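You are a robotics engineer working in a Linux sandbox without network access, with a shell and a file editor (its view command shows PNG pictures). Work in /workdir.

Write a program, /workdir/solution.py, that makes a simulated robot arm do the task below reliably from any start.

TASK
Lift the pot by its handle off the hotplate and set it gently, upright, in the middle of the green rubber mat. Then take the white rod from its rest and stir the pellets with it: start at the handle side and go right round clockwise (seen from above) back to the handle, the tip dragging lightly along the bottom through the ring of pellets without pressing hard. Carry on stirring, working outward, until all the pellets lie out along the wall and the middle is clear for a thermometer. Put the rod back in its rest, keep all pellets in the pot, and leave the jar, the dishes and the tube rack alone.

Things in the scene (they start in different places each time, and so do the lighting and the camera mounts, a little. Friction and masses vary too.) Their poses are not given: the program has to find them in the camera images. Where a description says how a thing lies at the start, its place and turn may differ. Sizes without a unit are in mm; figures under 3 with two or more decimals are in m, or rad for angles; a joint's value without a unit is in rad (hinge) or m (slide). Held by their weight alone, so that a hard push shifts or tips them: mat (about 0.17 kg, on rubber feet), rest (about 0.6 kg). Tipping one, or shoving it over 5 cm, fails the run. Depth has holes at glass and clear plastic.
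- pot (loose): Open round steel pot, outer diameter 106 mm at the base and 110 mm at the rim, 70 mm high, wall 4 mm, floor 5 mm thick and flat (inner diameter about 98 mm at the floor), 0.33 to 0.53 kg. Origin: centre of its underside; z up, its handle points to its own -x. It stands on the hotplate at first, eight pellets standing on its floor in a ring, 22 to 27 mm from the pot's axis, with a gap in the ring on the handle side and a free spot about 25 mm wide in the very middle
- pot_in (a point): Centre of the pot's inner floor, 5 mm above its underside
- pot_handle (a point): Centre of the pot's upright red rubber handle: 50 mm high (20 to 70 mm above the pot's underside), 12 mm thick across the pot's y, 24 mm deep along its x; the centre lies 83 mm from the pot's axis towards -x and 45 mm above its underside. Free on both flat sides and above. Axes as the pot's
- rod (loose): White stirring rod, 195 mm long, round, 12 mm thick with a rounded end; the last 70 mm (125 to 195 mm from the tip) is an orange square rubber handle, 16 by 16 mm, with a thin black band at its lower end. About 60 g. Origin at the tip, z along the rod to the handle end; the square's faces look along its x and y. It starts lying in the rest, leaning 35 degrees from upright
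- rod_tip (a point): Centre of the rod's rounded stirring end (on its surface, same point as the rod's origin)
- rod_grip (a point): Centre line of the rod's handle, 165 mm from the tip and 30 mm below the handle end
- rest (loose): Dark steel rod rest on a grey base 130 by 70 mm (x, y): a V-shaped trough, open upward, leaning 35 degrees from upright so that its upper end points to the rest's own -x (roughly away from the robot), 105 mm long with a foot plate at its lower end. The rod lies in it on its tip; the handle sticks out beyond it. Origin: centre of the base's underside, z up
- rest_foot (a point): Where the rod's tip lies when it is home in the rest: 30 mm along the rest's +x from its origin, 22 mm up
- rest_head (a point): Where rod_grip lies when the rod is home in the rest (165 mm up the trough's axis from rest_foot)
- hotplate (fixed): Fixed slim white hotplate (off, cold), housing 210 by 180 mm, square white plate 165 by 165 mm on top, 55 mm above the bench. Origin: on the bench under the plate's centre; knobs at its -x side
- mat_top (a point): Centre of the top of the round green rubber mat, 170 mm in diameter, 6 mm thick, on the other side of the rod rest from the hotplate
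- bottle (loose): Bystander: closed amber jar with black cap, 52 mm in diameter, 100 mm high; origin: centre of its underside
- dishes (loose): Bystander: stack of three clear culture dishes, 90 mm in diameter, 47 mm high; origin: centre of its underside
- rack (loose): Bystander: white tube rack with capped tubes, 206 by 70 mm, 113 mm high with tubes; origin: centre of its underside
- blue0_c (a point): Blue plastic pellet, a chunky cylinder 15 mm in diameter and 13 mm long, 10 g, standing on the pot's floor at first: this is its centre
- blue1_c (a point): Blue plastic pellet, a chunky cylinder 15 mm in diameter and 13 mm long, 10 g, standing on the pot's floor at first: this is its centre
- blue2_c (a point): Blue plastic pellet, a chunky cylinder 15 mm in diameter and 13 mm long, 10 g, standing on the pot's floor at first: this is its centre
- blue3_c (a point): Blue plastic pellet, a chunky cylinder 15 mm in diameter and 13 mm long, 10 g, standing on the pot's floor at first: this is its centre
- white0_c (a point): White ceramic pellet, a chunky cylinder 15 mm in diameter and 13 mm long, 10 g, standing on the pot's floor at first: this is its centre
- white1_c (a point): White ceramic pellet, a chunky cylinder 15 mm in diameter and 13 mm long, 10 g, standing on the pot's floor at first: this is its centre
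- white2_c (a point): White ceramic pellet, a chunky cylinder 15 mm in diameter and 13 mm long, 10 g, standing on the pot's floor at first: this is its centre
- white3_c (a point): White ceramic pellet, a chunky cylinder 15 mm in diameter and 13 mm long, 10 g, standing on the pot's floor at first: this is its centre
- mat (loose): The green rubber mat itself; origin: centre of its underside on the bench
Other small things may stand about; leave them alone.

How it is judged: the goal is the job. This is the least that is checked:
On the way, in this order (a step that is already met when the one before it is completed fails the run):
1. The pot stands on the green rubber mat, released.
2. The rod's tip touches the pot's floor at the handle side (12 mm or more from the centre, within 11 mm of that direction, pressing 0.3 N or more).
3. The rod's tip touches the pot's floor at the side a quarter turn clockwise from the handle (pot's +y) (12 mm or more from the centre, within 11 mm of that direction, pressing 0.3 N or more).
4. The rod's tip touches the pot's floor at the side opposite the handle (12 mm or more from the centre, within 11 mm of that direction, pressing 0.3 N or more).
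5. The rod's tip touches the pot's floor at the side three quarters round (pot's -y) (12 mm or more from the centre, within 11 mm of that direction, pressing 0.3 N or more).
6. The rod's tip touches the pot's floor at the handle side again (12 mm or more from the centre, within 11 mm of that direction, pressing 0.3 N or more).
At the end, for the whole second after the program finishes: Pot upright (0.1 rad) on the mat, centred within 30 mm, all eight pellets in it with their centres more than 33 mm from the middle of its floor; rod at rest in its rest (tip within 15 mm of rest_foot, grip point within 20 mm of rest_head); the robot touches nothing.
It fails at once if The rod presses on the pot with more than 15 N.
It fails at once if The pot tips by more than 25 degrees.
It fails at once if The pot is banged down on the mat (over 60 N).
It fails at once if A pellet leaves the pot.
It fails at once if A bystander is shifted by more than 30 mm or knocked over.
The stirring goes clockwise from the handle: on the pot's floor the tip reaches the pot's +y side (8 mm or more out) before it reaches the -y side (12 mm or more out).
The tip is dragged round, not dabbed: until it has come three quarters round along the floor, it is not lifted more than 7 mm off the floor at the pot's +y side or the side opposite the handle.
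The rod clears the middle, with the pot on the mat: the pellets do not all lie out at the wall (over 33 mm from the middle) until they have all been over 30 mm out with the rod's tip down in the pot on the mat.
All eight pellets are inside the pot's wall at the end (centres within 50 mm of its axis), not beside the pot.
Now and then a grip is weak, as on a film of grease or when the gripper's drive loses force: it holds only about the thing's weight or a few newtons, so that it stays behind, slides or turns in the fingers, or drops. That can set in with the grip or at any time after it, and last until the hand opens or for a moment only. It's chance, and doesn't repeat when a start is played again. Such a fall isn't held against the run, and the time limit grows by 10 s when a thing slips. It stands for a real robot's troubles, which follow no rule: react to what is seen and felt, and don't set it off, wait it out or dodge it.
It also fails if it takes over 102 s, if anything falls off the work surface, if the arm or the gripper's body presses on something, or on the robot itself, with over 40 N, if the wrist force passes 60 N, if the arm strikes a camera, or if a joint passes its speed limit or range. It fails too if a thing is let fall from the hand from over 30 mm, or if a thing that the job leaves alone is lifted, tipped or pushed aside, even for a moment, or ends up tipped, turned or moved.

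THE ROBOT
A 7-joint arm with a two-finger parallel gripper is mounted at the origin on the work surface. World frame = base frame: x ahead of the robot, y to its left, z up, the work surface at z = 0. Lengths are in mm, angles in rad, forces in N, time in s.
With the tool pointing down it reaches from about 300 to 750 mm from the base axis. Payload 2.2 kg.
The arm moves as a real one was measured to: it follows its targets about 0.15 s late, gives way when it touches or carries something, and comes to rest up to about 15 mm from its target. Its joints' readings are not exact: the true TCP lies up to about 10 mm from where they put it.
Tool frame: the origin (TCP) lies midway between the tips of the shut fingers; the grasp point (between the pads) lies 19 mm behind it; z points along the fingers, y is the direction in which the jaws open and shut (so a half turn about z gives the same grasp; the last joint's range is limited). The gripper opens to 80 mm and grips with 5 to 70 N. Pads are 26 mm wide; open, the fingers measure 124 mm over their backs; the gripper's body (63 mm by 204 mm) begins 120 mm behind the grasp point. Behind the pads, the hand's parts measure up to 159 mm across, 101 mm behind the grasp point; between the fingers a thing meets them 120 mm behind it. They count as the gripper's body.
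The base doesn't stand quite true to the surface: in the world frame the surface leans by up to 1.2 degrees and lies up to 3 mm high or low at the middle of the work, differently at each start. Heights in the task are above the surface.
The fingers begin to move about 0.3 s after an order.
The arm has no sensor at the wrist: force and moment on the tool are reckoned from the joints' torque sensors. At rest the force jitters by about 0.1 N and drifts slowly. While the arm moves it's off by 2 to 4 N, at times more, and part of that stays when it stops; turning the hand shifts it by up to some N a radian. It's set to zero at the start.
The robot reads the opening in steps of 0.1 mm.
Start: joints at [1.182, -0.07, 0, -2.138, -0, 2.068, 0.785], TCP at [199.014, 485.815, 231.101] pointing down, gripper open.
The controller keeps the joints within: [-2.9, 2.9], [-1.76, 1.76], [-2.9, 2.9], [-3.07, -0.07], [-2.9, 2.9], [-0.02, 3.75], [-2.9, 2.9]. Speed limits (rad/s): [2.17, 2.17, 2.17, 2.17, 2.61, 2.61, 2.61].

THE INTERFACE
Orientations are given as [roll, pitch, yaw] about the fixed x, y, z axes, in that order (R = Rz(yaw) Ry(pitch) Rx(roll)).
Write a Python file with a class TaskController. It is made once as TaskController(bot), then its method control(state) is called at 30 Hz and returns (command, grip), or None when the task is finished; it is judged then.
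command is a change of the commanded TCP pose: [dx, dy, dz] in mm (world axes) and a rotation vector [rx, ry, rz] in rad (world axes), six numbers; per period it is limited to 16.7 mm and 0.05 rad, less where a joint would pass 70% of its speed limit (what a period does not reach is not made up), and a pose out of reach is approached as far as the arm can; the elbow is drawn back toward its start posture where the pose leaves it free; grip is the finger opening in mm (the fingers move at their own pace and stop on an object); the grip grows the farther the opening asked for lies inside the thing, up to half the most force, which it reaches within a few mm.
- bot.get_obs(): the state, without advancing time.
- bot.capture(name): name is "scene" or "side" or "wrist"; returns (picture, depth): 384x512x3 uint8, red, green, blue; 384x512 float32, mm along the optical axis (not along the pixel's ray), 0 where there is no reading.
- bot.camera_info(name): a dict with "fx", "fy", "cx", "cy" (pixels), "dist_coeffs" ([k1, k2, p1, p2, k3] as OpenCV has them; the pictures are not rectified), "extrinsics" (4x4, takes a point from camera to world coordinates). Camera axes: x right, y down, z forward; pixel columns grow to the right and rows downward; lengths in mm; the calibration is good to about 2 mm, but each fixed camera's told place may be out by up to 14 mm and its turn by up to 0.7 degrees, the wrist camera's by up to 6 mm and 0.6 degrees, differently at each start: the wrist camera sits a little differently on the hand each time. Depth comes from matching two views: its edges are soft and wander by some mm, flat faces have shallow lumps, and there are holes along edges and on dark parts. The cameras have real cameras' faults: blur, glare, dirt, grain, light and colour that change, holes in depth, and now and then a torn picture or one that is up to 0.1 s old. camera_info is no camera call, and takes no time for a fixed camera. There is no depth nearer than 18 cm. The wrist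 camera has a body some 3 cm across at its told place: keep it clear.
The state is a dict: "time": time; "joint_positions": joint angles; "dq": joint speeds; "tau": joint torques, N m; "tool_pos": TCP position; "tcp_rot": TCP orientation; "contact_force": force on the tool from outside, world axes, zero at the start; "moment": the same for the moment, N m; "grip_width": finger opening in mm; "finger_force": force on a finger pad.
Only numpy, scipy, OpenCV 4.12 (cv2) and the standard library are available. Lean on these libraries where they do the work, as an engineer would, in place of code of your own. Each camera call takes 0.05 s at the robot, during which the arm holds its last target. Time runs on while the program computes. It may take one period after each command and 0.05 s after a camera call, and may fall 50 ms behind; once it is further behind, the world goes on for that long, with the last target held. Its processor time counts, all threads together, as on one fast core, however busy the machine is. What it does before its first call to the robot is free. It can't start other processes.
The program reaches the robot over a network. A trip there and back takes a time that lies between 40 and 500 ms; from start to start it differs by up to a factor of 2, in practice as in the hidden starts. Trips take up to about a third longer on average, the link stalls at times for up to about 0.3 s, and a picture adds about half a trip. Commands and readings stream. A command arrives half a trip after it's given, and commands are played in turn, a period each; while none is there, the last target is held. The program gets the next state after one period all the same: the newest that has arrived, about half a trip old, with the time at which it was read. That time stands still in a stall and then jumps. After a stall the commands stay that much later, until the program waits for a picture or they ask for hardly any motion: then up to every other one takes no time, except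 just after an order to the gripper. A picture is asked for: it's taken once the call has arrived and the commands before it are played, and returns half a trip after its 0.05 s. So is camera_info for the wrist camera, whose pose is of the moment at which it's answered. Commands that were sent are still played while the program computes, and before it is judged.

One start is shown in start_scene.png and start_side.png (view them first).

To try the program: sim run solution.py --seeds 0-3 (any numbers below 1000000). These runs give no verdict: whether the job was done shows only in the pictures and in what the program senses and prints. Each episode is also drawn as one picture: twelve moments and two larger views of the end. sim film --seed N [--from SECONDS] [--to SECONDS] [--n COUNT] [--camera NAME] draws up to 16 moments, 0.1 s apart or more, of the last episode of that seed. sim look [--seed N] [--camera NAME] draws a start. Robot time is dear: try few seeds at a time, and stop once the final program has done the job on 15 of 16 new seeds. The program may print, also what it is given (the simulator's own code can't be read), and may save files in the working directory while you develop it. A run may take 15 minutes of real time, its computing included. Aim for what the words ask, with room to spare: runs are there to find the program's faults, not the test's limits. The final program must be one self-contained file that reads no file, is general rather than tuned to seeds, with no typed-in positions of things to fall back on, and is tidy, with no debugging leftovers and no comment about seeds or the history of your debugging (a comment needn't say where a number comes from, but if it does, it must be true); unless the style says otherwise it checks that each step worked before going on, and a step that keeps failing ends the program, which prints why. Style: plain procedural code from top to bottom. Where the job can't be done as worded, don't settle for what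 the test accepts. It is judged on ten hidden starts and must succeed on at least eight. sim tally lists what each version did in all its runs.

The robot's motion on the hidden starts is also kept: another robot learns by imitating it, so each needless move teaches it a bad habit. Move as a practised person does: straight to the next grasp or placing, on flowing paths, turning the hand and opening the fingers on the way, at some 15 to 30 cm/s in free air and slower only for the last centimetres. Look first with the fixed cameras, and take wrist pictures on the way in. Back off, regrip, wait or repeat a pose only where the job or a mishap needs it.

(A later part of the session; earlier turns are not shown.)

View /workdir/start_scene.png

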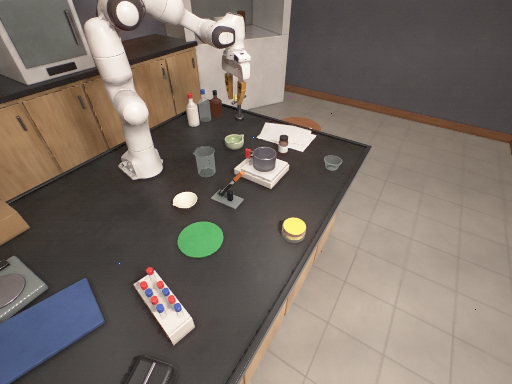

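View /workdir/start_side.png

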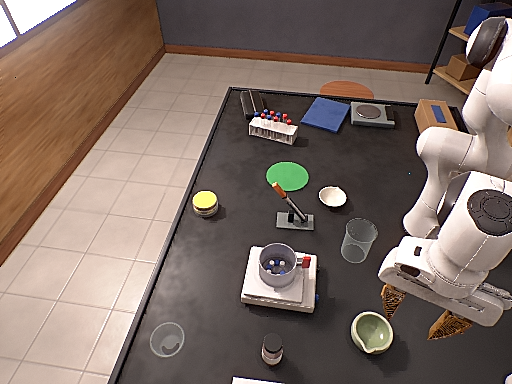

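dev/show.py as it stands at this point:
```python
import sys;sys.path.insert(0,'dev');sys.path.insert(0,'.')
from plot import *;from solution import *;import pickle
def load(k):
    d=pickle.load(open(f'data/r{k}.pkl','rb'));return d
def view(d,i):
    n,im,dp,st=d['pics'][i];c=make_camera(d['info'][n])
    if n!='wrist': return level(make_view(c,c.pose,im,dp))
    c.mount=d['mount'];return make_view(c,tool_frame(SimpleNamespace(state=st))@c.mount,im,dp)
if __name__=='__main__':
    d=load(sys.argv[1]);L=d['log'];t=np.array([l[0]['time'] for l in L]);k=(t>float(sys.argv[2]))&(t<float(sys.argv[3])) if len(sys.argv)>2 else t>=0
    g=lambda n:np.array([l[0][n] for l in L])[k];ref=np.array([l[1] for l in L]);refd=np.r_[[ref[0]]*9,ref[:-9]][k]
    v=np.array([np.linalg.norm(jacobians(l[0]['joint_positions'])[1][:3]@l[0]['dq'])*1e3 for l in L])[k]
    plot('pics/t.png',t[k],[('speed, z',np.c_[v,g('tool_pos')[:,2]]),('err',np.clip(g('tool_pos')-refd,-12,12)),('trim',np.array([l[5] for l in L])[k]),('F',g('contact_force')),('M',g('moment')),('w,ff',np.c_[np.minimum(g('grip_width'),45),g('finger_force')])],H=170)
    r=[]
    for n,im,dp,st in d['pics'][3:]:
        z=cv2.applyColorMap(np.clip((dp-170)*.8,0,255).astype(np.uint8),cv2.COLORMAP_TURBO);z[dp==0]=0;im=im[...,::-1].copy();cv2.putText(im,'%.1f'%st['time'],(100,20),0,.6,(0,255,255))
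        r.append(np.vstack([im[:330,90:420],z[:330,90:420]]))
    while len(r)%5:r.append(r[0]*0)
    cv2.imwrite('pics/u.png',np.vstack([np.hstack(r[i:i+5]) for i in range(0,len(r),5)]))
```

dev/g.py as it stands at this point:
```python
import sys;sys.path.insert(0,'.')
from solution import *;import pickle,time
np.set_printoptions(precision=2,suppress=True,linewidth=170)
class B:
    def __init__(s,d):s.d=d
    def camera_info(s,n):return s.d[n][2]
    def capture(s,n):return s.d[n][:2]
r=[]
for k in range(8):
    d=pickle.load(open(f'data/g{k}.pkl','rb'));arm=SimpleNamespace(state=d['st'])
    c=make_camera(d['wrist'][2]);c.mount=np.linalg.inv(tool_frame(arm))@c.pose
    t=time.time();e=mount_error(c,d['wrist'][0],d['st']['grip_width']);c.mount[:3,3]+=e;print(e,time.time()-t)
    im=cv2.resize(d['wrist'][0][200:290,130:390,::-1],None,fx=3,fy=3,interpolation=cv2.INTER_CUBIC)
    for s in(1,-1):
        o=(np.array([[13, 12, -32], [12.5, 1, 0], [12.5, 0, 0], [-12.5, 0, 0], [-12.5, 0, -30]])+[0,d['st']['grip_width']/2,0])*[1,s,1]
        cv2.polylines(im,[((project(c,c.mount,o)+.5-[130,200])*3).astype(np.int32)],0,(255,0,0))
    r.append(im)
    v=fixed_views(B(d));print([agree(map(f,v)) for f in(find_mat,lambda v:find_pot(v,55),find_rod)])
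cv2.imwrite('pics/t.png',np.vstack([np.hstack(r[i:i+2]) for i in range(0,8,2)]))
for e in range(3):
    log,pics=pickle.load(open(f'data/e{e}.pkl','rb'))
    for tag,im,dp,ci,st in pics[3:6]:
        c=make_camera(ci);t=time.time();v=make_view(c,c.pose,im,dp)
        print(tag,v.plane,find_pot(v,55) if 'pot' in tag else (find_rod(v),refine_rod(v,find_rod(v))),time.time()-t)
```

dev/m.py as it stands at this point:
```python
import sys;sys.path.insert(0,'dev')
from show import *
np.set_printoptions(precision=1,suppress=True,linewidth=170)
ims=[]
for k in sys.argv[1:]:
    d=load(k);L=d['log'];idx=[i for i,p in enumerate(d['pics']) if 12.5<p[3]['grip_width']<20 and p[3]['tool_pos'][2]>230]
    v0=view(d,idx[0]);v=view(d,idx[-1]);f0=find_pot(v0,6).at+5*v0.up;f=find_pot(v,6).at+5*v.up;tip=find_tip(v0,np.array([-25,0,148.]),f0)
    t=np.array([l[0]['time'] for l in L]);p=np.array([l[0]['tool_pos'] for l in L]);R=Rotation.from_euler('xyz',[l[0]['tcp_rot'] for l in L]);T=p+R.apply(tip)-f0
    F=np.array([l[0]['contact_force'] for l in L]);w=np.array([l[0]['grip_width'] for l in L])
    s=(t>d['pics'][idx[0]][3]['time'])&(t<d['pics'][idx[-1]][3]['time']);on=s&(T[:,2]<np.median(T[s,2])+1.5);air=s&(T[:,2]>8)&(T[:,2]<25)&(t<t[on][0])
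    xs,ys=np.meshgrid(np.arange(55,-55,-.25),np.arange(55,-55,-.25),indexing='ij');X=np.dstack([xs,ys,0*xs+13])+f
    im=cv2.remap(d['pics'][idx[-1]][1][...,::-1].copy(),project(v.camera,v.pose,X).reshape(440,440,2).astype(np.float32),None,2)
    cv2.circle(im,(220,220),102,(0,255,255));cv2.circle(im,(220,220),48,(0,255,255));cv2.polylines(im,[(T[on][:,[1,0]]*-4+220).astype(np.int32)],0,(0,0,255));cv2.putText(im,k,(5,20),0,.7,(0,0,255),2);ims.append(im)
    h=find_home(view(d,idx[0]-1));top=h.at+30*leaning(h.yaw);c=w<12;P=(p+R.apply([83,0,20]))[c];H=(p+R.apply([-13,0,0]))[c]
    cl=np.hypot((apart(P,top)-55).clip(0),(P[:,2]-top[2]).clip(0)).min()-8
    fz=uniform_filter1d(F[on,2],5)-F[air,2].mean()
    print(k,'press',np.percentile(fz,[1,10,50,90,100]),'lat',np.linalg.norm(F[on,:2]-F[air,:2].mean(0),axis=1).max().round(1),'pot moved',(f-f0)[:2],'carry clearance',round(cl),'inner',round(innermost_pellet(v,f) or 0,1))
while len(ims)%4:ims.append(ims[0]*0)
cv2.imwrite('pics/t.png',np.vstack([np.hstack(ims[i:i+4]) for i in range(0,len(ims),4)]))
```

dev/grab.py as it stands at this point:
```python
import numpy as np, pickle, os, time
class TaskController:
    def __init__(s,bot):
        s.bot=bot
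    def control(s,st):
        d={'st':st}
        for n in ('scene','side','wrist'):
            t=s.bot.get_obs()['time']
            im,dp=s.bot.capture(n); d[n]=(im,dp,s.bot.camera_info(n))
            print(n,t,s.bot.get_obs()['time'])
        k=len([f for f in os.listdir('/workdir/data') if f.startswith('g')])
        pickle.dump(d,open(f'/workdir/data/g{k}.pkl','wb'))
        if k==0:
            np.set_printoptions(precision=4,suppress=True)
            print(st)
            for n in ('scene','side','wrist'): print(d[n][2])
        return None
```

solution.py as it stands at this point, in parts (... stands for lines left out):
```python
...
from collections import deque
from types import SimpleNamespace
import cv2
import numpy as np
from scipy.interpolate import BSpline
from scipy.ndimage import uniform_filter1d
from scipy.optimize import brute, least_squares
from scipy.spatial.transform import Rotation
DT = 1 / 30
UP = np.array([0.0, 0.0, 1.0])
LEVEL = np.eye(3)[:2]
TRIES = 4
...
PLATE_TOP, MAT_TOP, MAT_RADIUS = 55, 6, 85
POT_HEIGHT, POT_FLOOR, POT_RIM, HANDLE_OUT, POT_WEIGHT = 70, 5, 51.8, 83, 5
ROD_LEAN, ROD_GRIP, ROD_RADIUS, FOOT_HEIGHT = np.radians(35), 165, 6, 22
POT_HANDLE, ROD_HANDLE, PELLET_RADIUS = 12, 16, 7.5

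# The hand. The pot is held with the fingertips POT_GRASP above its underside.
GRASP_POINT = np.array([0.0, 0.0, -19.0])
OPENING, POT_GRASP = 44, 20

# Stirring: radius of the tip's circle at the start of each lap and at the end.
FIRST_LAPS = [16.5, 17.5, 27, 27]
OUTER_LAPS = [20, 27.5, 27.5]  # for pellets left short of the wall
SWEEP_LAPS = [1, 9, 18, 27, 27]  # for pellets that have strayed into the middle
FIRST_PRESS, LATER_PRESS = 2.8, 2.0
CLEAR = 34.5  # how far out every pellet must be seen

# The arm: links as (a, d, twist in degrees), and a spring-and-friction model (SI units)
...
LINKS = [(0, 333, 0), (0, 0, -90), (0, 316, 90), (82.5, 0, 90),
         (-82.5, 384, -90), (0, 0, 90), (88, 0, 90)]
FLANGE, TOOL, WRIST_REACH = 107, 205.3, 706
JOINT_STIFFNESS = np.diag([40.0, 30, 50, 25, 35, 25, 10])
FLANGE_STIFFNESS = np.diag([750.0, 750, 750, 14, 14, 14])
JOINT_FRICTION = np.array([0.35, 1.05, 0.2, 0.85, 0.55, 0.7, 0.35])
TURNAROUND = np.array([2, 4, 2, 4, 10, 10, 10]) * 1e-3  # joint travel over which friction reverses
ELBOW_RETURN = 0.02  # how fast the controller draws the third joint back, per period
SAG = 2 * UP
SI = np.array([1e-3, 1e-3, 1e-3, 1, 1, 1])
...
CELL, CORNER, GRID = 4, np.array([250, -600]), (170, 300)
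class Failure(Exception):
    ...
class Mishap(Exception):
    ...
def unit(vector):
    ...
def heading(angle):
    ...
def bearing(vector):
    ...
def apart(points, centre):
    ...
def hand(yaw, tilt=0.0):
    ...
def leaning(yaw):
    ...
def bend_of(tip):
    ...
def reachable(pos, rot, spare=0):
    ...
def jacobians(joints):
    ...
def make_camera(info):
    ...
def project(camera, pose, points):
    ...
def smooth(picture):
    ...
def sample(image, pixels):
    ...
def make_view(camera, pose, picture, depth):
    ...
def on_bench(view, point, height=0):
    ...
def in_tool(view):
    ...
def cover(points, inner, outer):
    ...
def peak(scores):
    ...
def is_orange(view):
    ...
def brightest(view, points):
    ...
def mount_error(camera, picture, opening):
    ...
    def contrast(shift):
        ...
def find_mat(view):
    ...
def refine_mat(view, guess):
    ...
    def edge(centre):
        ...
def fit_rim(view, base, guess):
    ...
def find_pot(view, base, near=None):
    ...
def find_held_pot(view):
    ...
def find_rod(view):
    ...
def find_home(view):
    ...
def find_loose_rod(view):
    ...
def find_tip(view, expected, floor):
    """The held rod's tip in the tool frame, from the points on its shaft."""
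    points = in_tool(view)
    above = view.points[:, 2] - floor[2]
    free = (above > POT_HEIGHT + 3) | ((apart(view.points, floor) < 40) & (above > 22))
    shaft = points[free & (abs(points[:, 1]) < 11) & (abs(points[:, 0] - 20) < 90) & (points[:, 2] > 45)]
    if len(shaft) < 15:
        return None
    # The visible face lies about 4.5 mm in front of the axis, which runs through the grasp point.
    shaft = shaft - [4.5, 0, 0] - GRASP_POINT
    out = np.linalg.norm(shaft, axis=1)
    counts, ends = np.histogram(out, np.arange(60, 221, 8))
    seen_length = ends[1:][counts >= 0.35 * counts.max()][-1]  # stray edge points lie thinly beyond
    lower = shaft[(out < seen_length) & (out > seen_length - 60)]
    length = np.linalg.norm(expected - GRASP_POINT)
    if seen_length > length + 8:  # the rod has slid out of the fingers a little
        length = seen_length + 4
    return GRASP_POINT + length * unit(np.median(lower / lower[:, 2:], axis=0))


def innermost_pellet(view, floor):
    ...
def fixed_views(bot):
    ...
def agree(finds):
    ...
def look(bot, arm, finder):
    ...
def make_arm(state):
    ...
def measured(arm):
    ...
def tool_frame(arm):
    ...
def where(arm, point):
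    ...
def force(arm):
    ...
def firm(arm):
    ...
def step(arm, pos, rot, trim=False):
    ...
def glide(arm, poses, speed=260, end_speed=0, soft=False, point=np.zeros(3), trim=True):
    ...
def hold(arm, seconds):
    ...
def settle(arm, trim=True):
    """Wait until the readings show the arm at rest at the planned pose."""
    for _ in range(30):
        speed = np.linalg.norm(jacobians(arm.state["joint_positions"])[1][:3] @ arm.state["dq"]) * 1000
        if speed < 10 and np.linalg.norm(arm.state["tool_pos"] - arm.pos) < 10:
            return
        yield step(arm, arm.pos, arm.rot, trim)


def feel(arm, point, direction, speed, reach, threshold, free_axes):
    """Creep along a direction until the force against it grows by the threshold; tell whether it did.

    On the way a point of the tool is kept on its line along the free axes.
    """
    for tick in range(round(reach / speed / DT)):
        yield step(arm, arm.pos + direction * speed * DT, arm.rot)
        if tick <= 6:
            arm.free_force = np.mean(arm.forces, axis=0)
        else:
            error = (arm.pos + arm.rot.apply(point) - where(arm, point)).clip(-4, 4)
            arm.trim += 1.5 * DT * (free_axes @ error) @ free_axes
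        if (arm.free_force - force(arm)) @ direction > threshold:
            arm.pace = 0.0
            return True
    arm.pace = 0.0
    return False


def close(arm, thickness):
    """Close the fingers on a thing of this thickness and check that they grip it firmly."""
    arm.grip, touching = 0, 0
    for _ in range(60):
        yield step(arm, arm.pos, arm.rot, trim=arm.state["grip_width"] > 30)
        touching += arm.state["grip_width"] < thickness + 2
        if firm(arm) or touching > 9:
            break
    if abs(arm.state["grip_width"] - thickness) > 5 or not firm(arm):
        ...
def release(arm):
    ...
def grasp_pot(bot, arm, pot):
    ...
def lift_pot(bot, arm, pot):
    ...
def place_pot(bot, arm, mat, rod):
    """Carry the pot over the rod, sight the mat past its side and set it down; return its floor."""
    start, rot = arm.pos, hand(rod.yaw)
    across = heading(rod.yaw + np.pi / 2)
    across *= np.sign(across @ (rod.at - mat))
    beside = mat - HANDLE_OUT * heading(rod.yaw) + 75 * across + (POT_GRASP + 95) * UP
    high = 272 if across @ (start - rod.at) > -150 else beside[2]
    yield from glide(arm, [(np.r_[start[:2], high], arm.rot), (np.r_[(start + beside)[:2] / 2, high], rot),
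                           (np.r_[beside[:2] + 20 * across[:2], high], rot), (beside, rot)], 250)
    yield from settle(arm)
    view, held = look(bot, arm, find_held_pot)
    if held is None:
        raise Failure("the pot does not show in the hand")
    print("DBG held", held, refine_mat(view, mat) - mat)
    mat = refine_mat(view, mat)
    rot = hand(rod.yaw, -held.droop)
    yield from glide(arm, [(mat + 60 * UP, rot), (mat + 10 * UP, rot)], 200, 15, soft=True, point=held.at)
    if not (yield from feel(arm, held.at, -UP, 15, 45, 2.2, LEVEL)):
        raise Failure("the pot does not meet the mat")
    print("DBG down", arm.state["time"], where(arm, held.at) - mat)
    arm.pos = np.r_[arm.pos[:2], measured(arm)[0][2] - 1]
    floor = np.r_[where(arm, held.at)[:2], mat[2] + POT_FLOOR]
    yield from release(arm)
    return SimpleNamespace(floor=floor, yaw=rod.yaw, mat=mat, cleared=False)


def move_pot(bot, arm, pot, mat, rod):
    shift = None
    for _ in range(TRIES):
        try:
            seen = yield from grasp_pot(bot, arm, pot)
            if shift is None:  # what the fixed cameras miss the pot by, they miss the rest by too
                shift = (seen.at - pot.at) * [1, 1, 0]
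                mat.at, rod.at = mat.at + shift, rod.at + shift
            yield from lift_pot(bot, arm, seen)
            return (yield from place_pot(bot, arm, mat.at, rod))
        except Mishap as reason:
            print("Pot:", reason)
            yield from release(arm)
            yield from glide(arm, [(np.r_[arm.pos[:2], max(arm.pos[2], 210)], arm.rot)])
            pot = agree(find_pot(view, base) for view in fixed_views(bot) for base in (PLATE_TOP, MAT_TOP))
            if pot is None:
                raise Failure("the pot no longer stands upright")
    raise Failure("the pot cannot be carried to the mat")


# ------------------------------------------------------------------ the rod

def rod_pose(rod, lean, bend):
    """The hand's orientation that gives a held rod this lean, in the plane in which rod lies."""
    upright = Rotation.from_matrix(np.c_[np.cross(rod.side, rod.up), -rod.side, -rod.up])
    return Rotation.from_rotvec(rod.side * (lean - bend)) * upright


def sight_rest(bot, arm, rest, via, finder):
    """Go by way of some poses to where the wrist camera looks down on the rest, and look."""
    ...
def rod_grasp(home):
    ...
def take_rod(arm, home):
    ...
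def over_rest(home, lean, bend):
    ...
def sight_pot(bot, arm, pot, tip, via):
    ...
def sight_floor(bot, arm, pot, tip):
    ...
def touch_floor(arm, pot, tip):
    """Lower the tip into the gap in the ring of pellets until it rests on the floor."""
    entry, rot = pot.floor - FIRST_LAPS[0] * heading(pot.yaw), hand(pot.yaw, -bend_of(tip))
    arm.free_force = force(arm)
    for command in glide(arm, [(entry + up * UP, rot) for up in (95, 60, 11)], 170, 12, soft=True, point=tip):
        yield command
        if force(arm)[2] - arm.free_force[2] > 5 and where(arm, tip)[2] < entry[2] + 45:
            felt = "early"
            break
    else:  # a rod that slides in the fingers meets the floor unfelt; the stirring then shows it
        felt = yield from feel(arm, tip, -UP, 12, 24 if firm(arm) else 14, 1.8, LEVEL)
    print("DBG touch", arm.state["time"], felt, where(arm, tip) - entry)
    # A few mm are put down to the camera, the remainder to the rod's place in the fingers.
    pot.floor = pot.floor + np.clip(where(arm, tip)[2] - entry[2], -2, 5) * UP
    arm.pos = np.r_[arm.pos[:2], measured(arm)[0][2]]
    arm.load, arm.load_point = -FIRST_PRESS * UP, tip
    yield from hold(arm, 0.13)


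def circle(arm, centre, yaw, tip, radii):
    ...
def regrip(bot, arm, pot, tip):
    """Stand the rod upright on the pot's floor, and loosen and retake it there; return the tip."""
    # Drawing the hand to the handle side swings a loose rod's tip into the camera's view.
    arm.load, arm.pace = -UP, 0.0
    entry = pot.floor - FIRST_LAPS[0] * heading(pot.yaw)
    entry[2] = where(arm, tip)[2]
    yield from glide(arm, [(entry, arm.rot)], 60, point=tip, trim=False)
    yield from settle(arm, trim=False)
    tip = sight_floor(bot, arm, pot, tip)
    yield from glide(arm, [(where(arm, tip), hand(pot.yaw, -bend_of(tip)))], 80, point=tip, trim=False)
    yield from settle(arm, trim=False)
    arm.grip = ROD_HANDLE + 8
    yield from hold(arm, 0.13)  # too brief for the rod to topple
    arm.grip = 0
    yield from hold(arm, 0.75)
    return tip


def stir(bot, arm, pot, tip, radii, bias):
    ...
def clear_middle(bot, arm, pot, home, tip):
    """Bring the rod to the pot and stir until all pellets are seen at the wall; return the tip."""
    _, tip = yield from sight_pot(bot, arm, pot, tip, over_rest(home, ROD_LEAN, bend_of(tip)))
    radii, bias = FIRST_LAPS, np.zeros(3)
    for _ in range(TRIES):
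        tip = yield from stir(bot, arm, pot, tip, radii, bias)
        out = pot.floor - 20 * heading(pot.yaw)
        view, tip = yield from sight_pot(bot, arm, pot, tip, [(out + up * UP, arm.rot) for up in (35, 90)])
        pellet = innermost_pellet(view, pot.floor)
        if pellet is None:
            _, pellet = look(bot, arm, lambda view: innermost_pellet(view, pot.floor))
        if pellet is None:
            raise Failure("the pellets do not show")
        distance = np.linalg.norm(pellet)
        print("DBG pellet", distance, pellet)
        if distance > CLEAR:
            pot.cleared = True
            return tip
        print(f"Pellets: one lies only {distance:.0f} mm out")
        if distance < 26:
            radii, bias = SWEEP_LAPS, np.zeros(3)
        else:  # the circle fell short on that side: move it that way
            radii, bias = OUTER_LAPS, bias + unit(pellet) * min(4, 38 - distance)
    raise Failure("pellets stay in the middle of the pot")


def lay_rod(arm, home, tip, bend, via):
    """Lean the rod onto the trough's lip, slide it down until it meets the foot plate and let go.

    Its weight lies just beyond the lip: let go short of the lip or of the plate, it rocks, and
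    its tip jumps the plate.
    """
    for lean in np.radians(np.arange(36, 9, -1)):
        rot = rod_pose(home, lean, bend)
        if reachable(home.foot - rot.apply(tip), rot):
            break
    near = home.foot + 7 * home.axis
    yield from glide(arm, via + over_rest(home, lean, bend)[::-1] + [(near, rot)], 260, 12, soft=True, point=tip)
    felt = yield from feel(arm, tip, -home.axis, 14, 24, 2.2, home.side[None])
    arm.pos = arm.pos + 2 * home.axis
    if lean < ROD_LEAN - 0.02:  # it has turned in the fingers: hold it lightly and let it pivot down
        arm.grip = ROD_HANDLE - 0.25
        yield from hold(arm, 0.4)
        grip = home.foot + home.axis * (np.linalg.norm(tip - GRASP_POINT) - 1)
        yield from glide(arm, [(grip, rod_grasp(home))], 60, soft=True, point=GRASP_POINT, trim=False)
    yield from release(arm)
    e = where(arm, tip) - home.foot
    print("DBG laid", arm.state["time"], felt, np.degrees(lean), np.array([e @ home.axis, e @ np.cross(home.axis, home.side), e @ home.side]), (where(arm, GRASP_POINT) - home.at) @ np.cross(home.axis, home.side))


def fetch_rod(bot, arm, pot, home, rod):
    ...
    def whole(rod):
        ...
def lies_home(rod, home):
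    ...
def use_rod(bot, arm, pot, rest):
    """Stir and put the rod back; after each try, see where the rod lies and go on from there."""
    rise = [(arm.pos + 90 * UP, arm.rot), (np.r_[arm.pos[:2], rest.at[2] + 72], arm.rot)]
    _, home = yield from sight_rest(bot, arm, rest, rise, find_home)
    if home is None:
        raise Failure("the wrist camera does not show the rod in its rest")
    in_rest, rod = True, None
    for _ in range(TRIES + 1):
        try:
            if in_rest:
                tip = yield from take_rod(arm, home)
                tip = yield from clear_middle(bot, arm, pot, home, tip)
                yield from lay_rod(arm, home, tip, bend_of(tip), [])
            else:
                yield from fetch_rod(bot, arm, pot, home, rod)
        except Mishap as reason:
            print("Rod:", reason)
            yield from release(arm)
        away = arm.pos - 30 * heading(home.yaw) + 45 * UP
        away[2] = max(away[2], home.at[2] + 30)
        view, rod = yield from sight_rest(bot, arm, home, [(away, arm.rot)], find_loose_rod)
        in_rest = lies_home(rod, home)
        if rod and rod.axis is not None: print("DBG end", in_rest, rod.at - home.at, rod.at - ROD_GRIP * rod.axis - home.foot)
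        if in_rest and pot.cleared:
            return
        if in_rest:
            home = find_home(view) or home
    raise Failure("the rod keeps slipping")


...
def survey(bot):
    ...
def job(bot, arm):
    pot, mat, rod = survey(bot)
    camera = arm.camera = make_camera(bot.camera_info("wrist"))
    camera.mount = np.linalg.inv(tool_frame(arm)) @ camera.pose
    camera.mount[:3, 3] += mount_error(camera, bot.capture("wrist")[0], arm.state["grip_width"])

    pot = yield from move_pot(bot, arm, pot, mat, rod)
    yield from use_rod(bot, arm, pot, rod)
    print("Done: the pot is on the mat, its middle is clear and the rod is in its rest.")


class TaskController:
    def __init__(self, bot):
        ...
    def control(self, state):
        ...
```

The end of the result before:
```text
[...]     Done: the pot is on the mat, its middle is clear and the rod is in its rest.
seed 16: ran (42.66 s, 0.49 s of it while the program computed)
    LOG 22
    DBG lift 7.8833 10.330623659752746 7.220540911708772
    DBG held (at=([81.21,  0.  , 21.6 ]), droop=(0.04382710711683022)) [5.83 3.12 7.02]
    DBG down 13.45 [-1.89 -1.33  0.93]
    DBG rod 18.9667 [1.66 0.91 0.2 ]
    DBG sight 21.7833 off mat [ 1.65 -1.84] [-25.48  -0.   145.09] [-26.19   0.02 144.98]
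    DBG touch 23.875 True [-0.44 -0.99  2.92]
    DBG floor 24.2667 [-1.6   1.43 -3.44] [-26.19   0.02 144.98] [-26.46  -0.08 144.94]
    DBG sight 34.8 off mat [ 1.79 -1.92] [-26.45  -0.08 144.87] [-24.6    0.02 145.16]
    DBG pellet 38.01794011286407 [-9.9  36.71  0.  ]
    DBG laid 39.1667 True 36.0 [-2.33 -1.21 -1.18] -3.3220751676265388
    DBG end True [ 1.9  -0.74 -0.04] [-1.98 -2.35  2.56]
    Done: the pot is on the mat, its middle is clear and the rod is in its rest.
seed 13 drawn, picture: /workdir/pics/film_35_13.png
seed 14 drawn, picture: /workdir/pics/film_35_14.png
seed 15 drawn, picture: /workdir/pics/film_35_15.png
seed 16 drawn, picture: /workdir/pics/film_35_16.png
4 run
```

```bash
cd /workdir; cat > dev/s.py <<'E'
import sys;sys.path.insert(0,'dev')
from show import *
np.set_printoptions(precision=1,suppress=True,linewidth=250)
for k in sys.argv[1:]:
    L=load(k)['log'];ref=np.array([l[1] for l in L]);p=np.array([l[0]['tool_pos'] for l in L]);F=np.array([l[0]['contact_force'] for l in L]);dv=np.diff(ref,axis=0)*30;sp=np.linalg.norm(dv,axis=1)
    for name,v in(('pot',15),('floor',12),('foot',14)):
        i=np.flatnonzero(abs(sp-v)<1e-4)+1
        if not len(i):continue
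        i=i[:np.r_[np.flatnonzero(np.diff(i)>5),len(i)-1][0]+1];u=unit(dv[i[3]-1]);b=F[i[0]-4:i[0]+8].mean(0);j=np.arange(i[0]+3,i[-1]+16,3)
        print(k,name.ljust(5),'F',np.array([(b-F[x-3:x+1].mean(0))@u for x in j]),'\n      lead',(ref[j]-p[j])@u)
E
python3 dev/s.py 17 19 20 21 22 23; sed -i 's/and p\[3\]\[.tool_pos.\]\[2\]>230\]/and p[3]["tool_pos"][2]>230];low=view(d,idx[0]+1)/;s/tip=find_tip(v0,np.array(\[-25,0,148.\]),f0)/f0=fit_rim(low,6,f0)+5*low.up;tip=find_tip(low,np.array([-25,0,148.]),f0)/;s/round(innermost_pellet(v,f) or 0,1)/np.linalg.norm(innermost_pellet(v,f)).round(1)/' dev/m.py; python3 dev/m.py 20 21 22 23
```

View /workdir/pics/t.png

```text
17 pot   F [-0.4 -0.1  0.5  1.   1.3  1.3  1.   1.1  1.4  2.3  2.7  2.8  2.6  2.7] 
      lead [ 2.7  2.7  4.   5.1  5.6  5.5  5.3  5.   4.9  1.   0.3 -0.3 -0.5 -0.7]
17 floor F [-0.2  0.3  0.5  0.6  0.7  0.6  0.5  0.2  0.   0.7  2.2  2.4  3.   3.3  3.3] 
      lead [ 2.6  2.3  2.7  3.2  3.5  3.5  3.5  3.4  3.4  3.3  0.  -0.  -0.1 -0.  -0. ]
17 foot  F [-0.3 -0.1  0.9  0.9  1.1  0.7  0.4  0.8  2.1  2.9  4.1  4.4  3.3  3.6] 
      lead [-1.1  1.1  2.2  3.4  4.6  4.9  4.8  4.5  6.   4.3  4.2  4.3  4.3  4.3]
19 pot   F [-0.3  0.4  0.9  0.8  0.9  0.7  0.4  0.1  0.3  0.7  1.   2.5  3.7  4.3  4.7  4.5] 
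      lead [3.  3.6 5.  5.9 6.1 5.8 5.4 5.3 5.4 5.5 5.6 1.  0.9 0.6 0.5 0.4]
19 floor F [0.2 0.3 0.6 0.6 0.7 0.8 0.9 1.3 2.5 2.8 3.9 4.2 4.9] 
      lead [-0.3 -0.1  0.5  0.9  1.1  1.   0.9  1.1 -0.  -0.1 -0.2 -0.2 -0.3]
19 foot  F [-0.2  0.9  0.4  0.3  0.4  0.9  1.3  1.6  2.9  3.3  4.1  3.6  3.1] 
      lead [0.2 2.3 3.9 3.8 5.3 6.4 6.5 6.4 4.9 4.8 4.7 4.8 4.5]
20 pot   F [-0.3  0.3  0.7  0.6  0.6  1.3  1.9  2.2  3.   3.9  4.4  4.9] 
      lead [ 1.   1.5  2.9  4.2  4.7  4.6  4.3  1.   0.1 -0.3 -0.5 -1. ]
20 floor F [-0.4 -0.3 -0.7 -0.8 -0.4 -0.1 -0.2 -0.5 -0.6 -0.7 -0.3  2.1  2.6  3.9  4.9  5. ] 
      lead [14.   6.9  5.3  4.9  5.1  5.4  5.8  6.8  6.1  6.1  6.   0.  -0.  -0.2 -0.1 -0.1]
20 foot  F [-0.  -0.2 -0.1  0.1  0.6  0.4 -0.5  0.1  1.7  2.7  3.6  4.   2.9  3.1] 
      lead [-1.4  1.   2.4  3.6  4.7  5.   4.7  4.8  6.2  4.5  4.5  4.5  4.5  4.5]
21 pot   F [0.5 0.3 0.3 0.4 0.1 0.  0.2 0.4 1.6 2.2 2.6 3.3 3.9 3.9] 
      lead [ 2.7  2.1  3.1  4.3  4.8  4.6  4.1  4.   4.6  1.   0.2 -0.7 -1.  -1.1]
21 floor F [0.1 0.1 0.4 0.4 0.8 1.  0.7 0.5 1.5 2.7 3.3 3.9 4.1 4.2] 
      lead [ 2.4  2.3  2.8  3.1  3.3  3.3  3.2  3.1  3.7 -0.  -0.1 -0.1 -0.  -0. ]
21 foot  F [-0.  -0.2 -0.3 -0.   0.  -0.2  0.1  1.7  2.7  4.   4.1  2.6  2.9] 
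      lead [-0.8  1.4  2.6  3.9  4.6  4.6  4.6  4.8  3.2  3.1  3.2  3.2  3.2]
22 pot   F [-0.6 -0.3  0.1  0.6  0.6  0.4  1.1  1.5  2.5  3.7  5.2  6.3  6.6] 
      lead [2.7 1.8 3.  4.4 5.2 5.2 4.7 4.4 1.  0.5 0.3 0.2 0.1]
22 floor F [0.3 0.8 0.9 0.8 0.9 0.9 0.8 1.3 2.  3.5 3.8 4.6 4.5] 
      lead [ 2.6  2.1  2.3  2.8  3.1  3.3  3.1  3.   0.   0.  -0.1 -0.1 -0.1]
22 foot  F [-0.2 -0.4 -0.4  0.5  0.3  0.6  0.5  0.3  0.3  0.4  1.4  2.4  3.6  4.6  5.6  6.2] 
      lead [-1.1  1.   3.1  4.1  5.5  6.9  7.1  7.7  8.3  8.2  8.5  7.   6.9  6.8  6.8  6.8]
23 pot   F [0.1 0.5 0.6 0.8 1.  0.9 1.2 1.4 1.7 1.7 3.  4.5 4.8 5.  5.5] 
      lead [2.9 2.8 4.1 5.2 5.7 5.5 5.2 4.9 5.  5.  0.8 0.6 0.5 0.4 0.2]
23 floor F [-0.   0.2  0.5  0.7  0.6  0.7  1.2  1.2  1.   2.7  3.3  4.3  4.5  4.1] 
      lead [ 2.4  2.3  2.9  3.5  3.6  3.6  3.4  3.4  3.4  0.  -0.  -0.1 -0.1 -0.1]
23 foot  F [ 0.5  0.3 -0.7 -0.2 -0.1  0.3  0.4  0.2  1.8  3.1  4.   4.9  4.   4.3] 
      lead [-1.5  1.1  3.   4.   5.2  6.2  6.3  5.9  6.1  4.1  4.1  4.   4.1  4.1]
20 press [0.6 1.5 2.8 3.9 5.6] lat 3.1 pot moved [ 2.4 -1.4] carry clearance 61 inner 38.9
21 press [0.2 1.2 2.6 3.4 4.3] lat 3.4 pot moved [2.3 0.1] carry clearance 39 inner 38.4
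22 press [-0.8  1.4  2.6  3.9  4.5] lat 4.6 pot moved [ 1.4 -1.3] carry clearance 53 inner 38.0
23 press [0.1 1.8 2.6 3.8 4.7] lat 3.2 pot moved [-1.5 -2.9] carry clearance 58 inner 38.5
```

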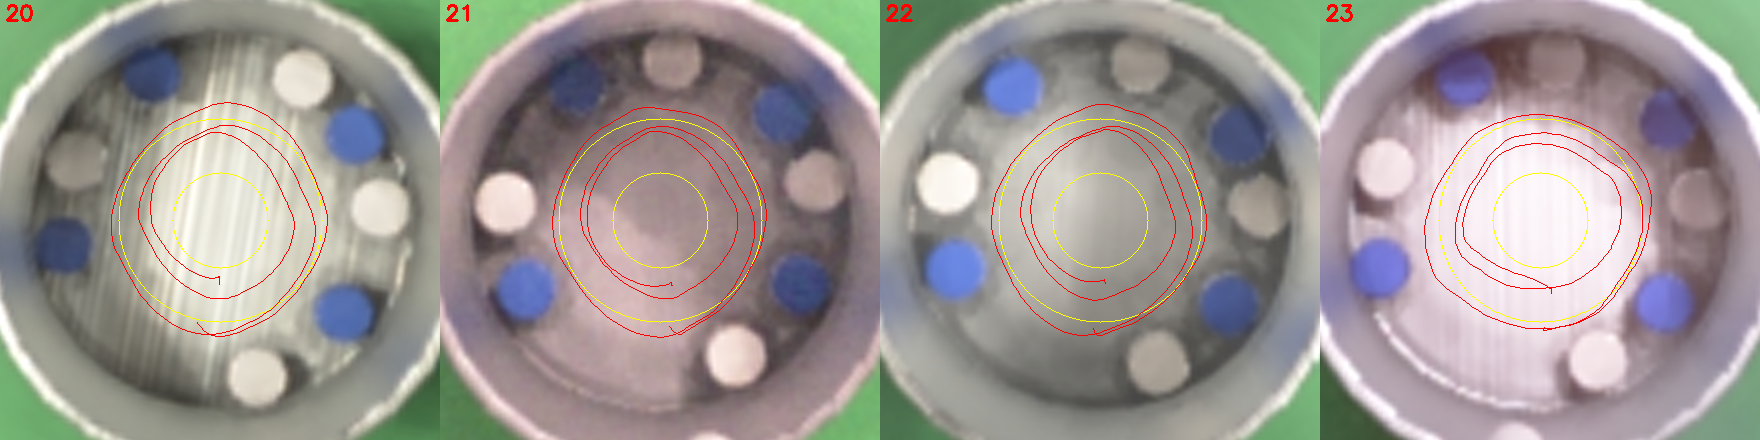

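```bash
cd /workdir; cp solution.py dev/solution_dbg.py; python3 - <<'E'
import re
s=open('solution.py').read()
def between(a,b,new):
    global s
    i=s.index(a);j=s.index(b,i);s=s[:i]+new+s[j:]
def rep(a,b):
    global s
    assert a in s,a
    s=s.replace(a,b)
s='\n'.join(l for l in s.split('\n') if not re.search(r'print\("(DBG|STIR)',l) and 'e = where(arm, tip) - home.foot' not in l and 'felt = "early"' not in l)
rep("felt = yield from feel(arm, tip, -UP, 12, 24 if firm(arm) else 14, 1.8, LEVEL)","yield from feel(arm, tip, -UP, 12, 24 if firm(arm) else 14, 2.1, LEVEL)")
rep("felt = yield from feel(arm, tip, -home.axis","yield from feel(arm, tip, -home.axis")
rep("15, 45, 2.2, LEVEL","15, 45, 2.4, LEVEL")
between("def feel","def close",'''def feel(arm, point, direction, speed, reach, threshold, free_axes):
    """Creep along a direction until the force against it grows by the threshold; tell whether it did.

    On the way a point of the tool is kept on its line along the free axes.
    """
    crept, rise, last_reading = 0.0, 0.0, None
    while crept < reach and rise < threshold:
        advance = speed * DT * (arm.state["time"] != last_reading)  # not while the link stalls
        crept, last_reading = crept + advance, arm.state["time"]
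        yield step(arm, arm.pos + direction * advance, arm.rot)
        if crept < 3:
            arm.free_force = np.mean(arm.forces, axis=0)
            continue
        error = (arm.pos + arm.rot.apply(point) - where(arm, point)).clip(-4, 4)
        arm.trim += 1.5 * DT * (free_axes @ error) @ free_axes
        rise = (arm.free_force - force(arm)) @ direction
        if rise < 1.3:  # follow the slow drift of the reading
            arm.free_force += 0.05 * (force(arm) - arm.free_force)
    arm.pace = 0.0
    return rise >= threshold


''')
rep("FIRST_LAPS = [16.5, 17.5, 27, 27]","ENTRY = 19  # where the tip is set down, toward the handle\nFIRST_LAPS = [17.5, 17.5, 27, 27]")
rep("# Stirring: radius of the tip's circle at the start of each lap and at the end.","# Stirring. The lists give the radius of the tip's circle at the start of each lap and at the end.")
rep("FIRST_LAPS[0] * heading","ENTRY * heading")
rep("    return GRASP_POINT + length * unit(np.median(lower / lower[:, 2:], axis=0))","""    slope = np.median(lower / lower[:, 2:], axis=0)
    slope[1] = np.clip(slope[1], -0.015, 0.015)  # the flat pads leave it little play sideways
    return GRASP_POINT + length * unit(slope)""")
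between("def move_pot","# ------------------------------------------------------------------ the rod",'''def move_pot(bot, arm, pot, mat, rod):
    """Bring the pot to the mat, taking it anew if it slips; return where it stands."""
    shift = None
    for _ in range(TRIES):
        carried = False
        try:
            seen = yield from grasp_pot(bot, arm, pot)
            if shift is None:  # the fixed cameras miss the other things by about as much as the pot
                shift = (seen.at - pot.at) * [1, 1, 0]
                mat.at, rod.at = mat.at + shift, rod.at + shift
            pot = seen
            yield from lift_pot(bot, arm, pot)
            carried = True
            return (yield from place_pot(bot, arm, mat.at, rod))
        except Mishap as reason:
            print("Pot:", reason)
            yield from release(arm)
        if carried:
            pot = agree(find_pot(view, base) for view in fixed_views(bot) for base in (PLATE_TOP, MAT_TOP))
            if pot is None:
                raise Failure("the fallen pot does not stand upright")
    raise Failure("the pot cannot be carried to the mat")


''')
rep('''        if distance > CLEAR:
''','''        print(f"Stirred: the nearest pellet lies {distance:.0f} mm from the middle")
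        if distance > CLEAR:
''')
rep('''        print(f"Pellets: one lies only {distance:.0f} mm out")\n''','')
rep('''        if in_rest and pot.cleared:
            return
''','''        if not in_rest:
            print("Rod: it does not lie properly in its rest")
        if in_rest and pot.cleared:
            return
''')
rep('''    print("Done: the pot is on the mat, its middle is clear and the rod is in its rest.")''','''    print(f"Done: the pot stands {apart(pot.floor, pot.mat):.0f} mm from the mat's centre, "
          "its middle is clear and the rod is in its rest")''')
rep("        speed = np.linalg.norm(jacobians","        speed = np.linalg.norm(jacobians")
open('solution.py','w').write(s)
E
rm data/g*.pkl; cat > dev/grab.py <<'E'
import pickle
class TaskController:
    def __init__(s,bot): s.bot=bot
    def control(s,st):
        d={'st':st}
        for n in ('scene','side','wrist'): d[n]=(*s.bot.capture(n),s.bot.camera_info(n))
        k=0
        while True:
            try: f=open(f'/workdir/data/g{k}.pkl','xb');break
            except FileExistsError: k+=1
        pickle.dump(d,f);f.close()
E
sim run dev/grab.py --seeds 100-129 | tail -1; cat > dev/g.py <<'E'
import sys;sys.path.insert(0,'.')
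from solution import *;import pickle,glob
np.set_printoptions(precision=0,suppress=True,linewidth=190)
class B:
    def __init__(s,d):s.d=d
    def camera_info(s,n):return s.d[n][2]
    def capture(s,n):return s.d[n][:2]
for f in sorted(glob.glob('data/g*.pkl')):
    d=pickle.load(open(f,'rb'));arm=SimpleNamespace(state=d['st'])
    c=make_camera(d['wrist'][2]);c.mount=np.linalg.inv(tool_frame(arm))@c.pose;e=mount_error(c,d['wrist'][0],d['st']['grip_width'])
    V=fixed_views(B(d));o=[]
    for fn in(lambda v:find_pot(v,55),find_mat,find_rod):
        a,b=map(fn,V)
        if not(a and b):o.append(f'ONE {bool(a)} {bool(b)}');continue
        o.append(f'{a.at[:2]} d{apart(a.at,b.at):.0f} s{a.score:.2f}/{b.score:.2f}'+(f' y{a.yaw:.2f}/{b.yaw if b.yaw is not None else 9:.2f}' if a.yaw is not None else ''))
    print(f[6:-4],e[:2],*o,sep=' | ')
E
python3 dev/g.py
```

```text
30 run
0 | [ 4. -2.] | [ 545. -110.] d10 s0.69/0.66 y0.05/0.10 | [594. 324.] d4 s0.85/0.83 | [556. 111.] d8 s0.74/0.34 y-0.07/0.10
1 | [ 4. -3.] | [ 610. -269.] d33 s0.64/0.61 y0.08/0.07 | [574. 196.] d30 s0.76/0.84 | [603. -24.] d37 s0.34/0.29 y-0.10/-0.07
10 | [-1. -7.] | [ 496. -169.] d11 s0.67/0.56 y-0.12/-0.03 | [502. 340.] d13 s0.95/0.71 | [545. 112.] d13 s0.70/0.27 y0.00/0.21
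11 | [ 1. -2.] | [628. 242.] d27 s0.68/0.56 y0.24/0.28 | [ 670. -260.] d46 s0.63/0.87 | [641.   2.] d24 s0.39/0.26 y-0.21/-0.14
12 | [ 0. -5.] | [501. 333.] d21 s0.61/0.52 y-0.45/-0.45 | [ 490. -172.] d17 s0.59/0.83 | [548.  57.] d13 s0.49/0.28 y0.10/0.31
13 | [-0. -1.] | [ 516. -312.] d31 s0.63/0.71 y0.05/0.13 | [534. 120.] d39 s0.65/0.73 | [ 504. -108.] d35 s0.67/0.21 y-0.07/0.10
14 | [-5. -1.] | [507. 185.] d29 s0.71/0.62 y0.23/0.26 | [ 526. -252.] d43 s0.62/0.85 | [562. -29.] d30 s0.53/0.33 y-0.07/-0.03
15 | [-3. -1.] | [ 571. -334.] d10 s0.61/0.65 y0.01/0.06 | [610. 156.] d9 s0.75/0.79 | [607. -97.] d11 s0.45/0.40 y-0.03/0.07
16 | [-6.  2.] | [524. 144.] d5 s0.70/0.56 y0.31/0.37 | [ 550. -368.] d30 s0.60/0.94 | [ 560. -116.] d8 s0.37/0.29 y0.10/0.21
17 | [-3. -2.] | [506. 307.] d15 s0.65/0.39 y0.12/0.17 | [ 482. -144.] d22 s0.87/0.65 | [501.  98.] d15 s0.48/0.25 y-0.21/-0.14
18 | [ 7. -2.] | [631. 215.] d22 s0.67/0.51 y-0.21/-0.14 | [ 618. -280.] d40 s0.78/0.91 | [652. -47.] d33 s0.38/0.34 y-0.17/-0.03
19 | [-1.  2.] | [ 511. -221.] d17 s0.66/0.64 y0.04/0.15 | ONE True False | [548.  20.] d19 s0.43/0.24 y0.03/0.07
2 | [4. 0.] | [560. 289.] d12 s0.68/0.50 y0.04/-0.00 | [ 570. -196.] d13 s0.68/0.94 | [532.  69.] d11 s0.55/0.25 y0.07/0.21
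20 | [-1.  2.] | [537. 273.] d24 s0.69/0.53 y-0.12/-0.09 | [ 530. -172.] d4 s0.74/0.86 | [549.  54.] d20 s0.40/0.31 y0.03/-0.03
21 | [-3. -5.] | [615. 282.] d10 s0.66/0.56 y0.11/0.11 | [ 618. -160.] d12 s0.76/0.79 | [592.  84.] d13 s0.50/0.36 y0.14/0.21
22 | [ 2. -0.] | [ 534. -211.] d13 s0.72/0.62 y-0.28/-0.27 | [574. 204.] d28 s0.87/0.83 | [605.   2.] d31 s0.51/0.49 y0.07/0.31
23 | [ 2. -2.] | [577. 129.] d16 s0.65/0.56 y-0.12/-0.05 | [ 574. -348.] d60 s0.64/0.96 | [ 598. -101.] d27 s0.47/0.28 y0.00/0.14
24 | [ 2. -1.] | [ 558. -129.] d15 s0.61/0.68 y0.36/0.36 | [562. 332.] d26 s0.98/0.59 | [551.  88.] d21 s0.38/0.40 y0.17/0.35
25 | [2. 1.] | [582. 313.] d28 s0.67/0.58 y0.17/0.16 | [ 594. -236.] d57 s0.58/0.73 | [605.  50.] d34 s0.39/0.31 y-0.07/-0.03
26 | [-1. -3.] | [590. 307.] d22 s0.68/0.62 y-0.31/-0.21 | [ 546. -160.] d8 s0.72/0.96 | [560.  62.] d19 s0.46/0.18 y-0.21/-0.03
27 | [2. 1.] | [568.  90.] d12 s0.72/0.58 y-0.00/-0.00 | [ 590. -376.] d34 s0.61/0.88 | [ 584. -103.] d17 s0.51/0.31 y0.14/0.24
28 | [2. 2.] | [ 524. -203.] d11 s0.62/0.71 y0.11/0.17 | [502. 236.] d4 s0.79/0.73 | [502.  -3.] d10 s0.57/0.23 y-0.21/-0.14
29 | [-4. -4.] | [ 484. -110.] d8 s0.69/0.59 y0.18/0.19 | [530. 348.] d9 s0.92/0.87 | [531. 148.] d8 s0.33/0.15 y0.14/0.07
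3 | [-3. -1.] | [581. 253.] d38 s0.64/0.53 y0.09/0.10 | [ 622. -232.] d30 s0.82/0.75 | [606.   1.] d30 s0.52/0.26 y0.10/0.21
4 | [-1. -6.] | [590. 194.] d31 s0.66/0.64 y0.11/0.13 | [ 570. -348.] d38 s0.66/0.69 | [579. -83.] d28 s0.59/0.25 y-0.21/-0.07
5 | [-1. -2.] | [517. 166.] d30 s0.64/0.50 y0.02/-0.01 | [ 514. -348.] d14 s0.66/0.76 | [550. -87.] d21 s0.48/0.25 y-0.21/-0.14
6 | [4. 0.] | [517. 217.] d22 s0.72/0.50 y-0.17/-0.11 | [ 486. -264.] d23 s0.72/0.92 | [534. -47.] d24 s0.33/0.41 y0.10/0.17
7 | [-1. -1.] | [ 578. -314.] d6 s0.71/0.68 y-0.24/-0.19 | [586. 148.] d18 s0.73/0.90 | [533. -40.] d13 s0.48/0.40 y0.14/0.28
8 | [ 4. -1.] | [565. 328.] d21 s0.69/0.45 y-0.31/-0.29 | [ 530. -172.] d25 s0.65/0.79 | [568.  82.] d20 s0.45/0.25 y-0.03/0.10
9 | [ 5. -1.] | [ 500. -212.] d31 s0.68/0.56 y0.08/0.22 | [542. 252.] d14 s0.68/0.83 | [526.  -6.] d15 s0.54/0.20 y-0.24/-0.28
```

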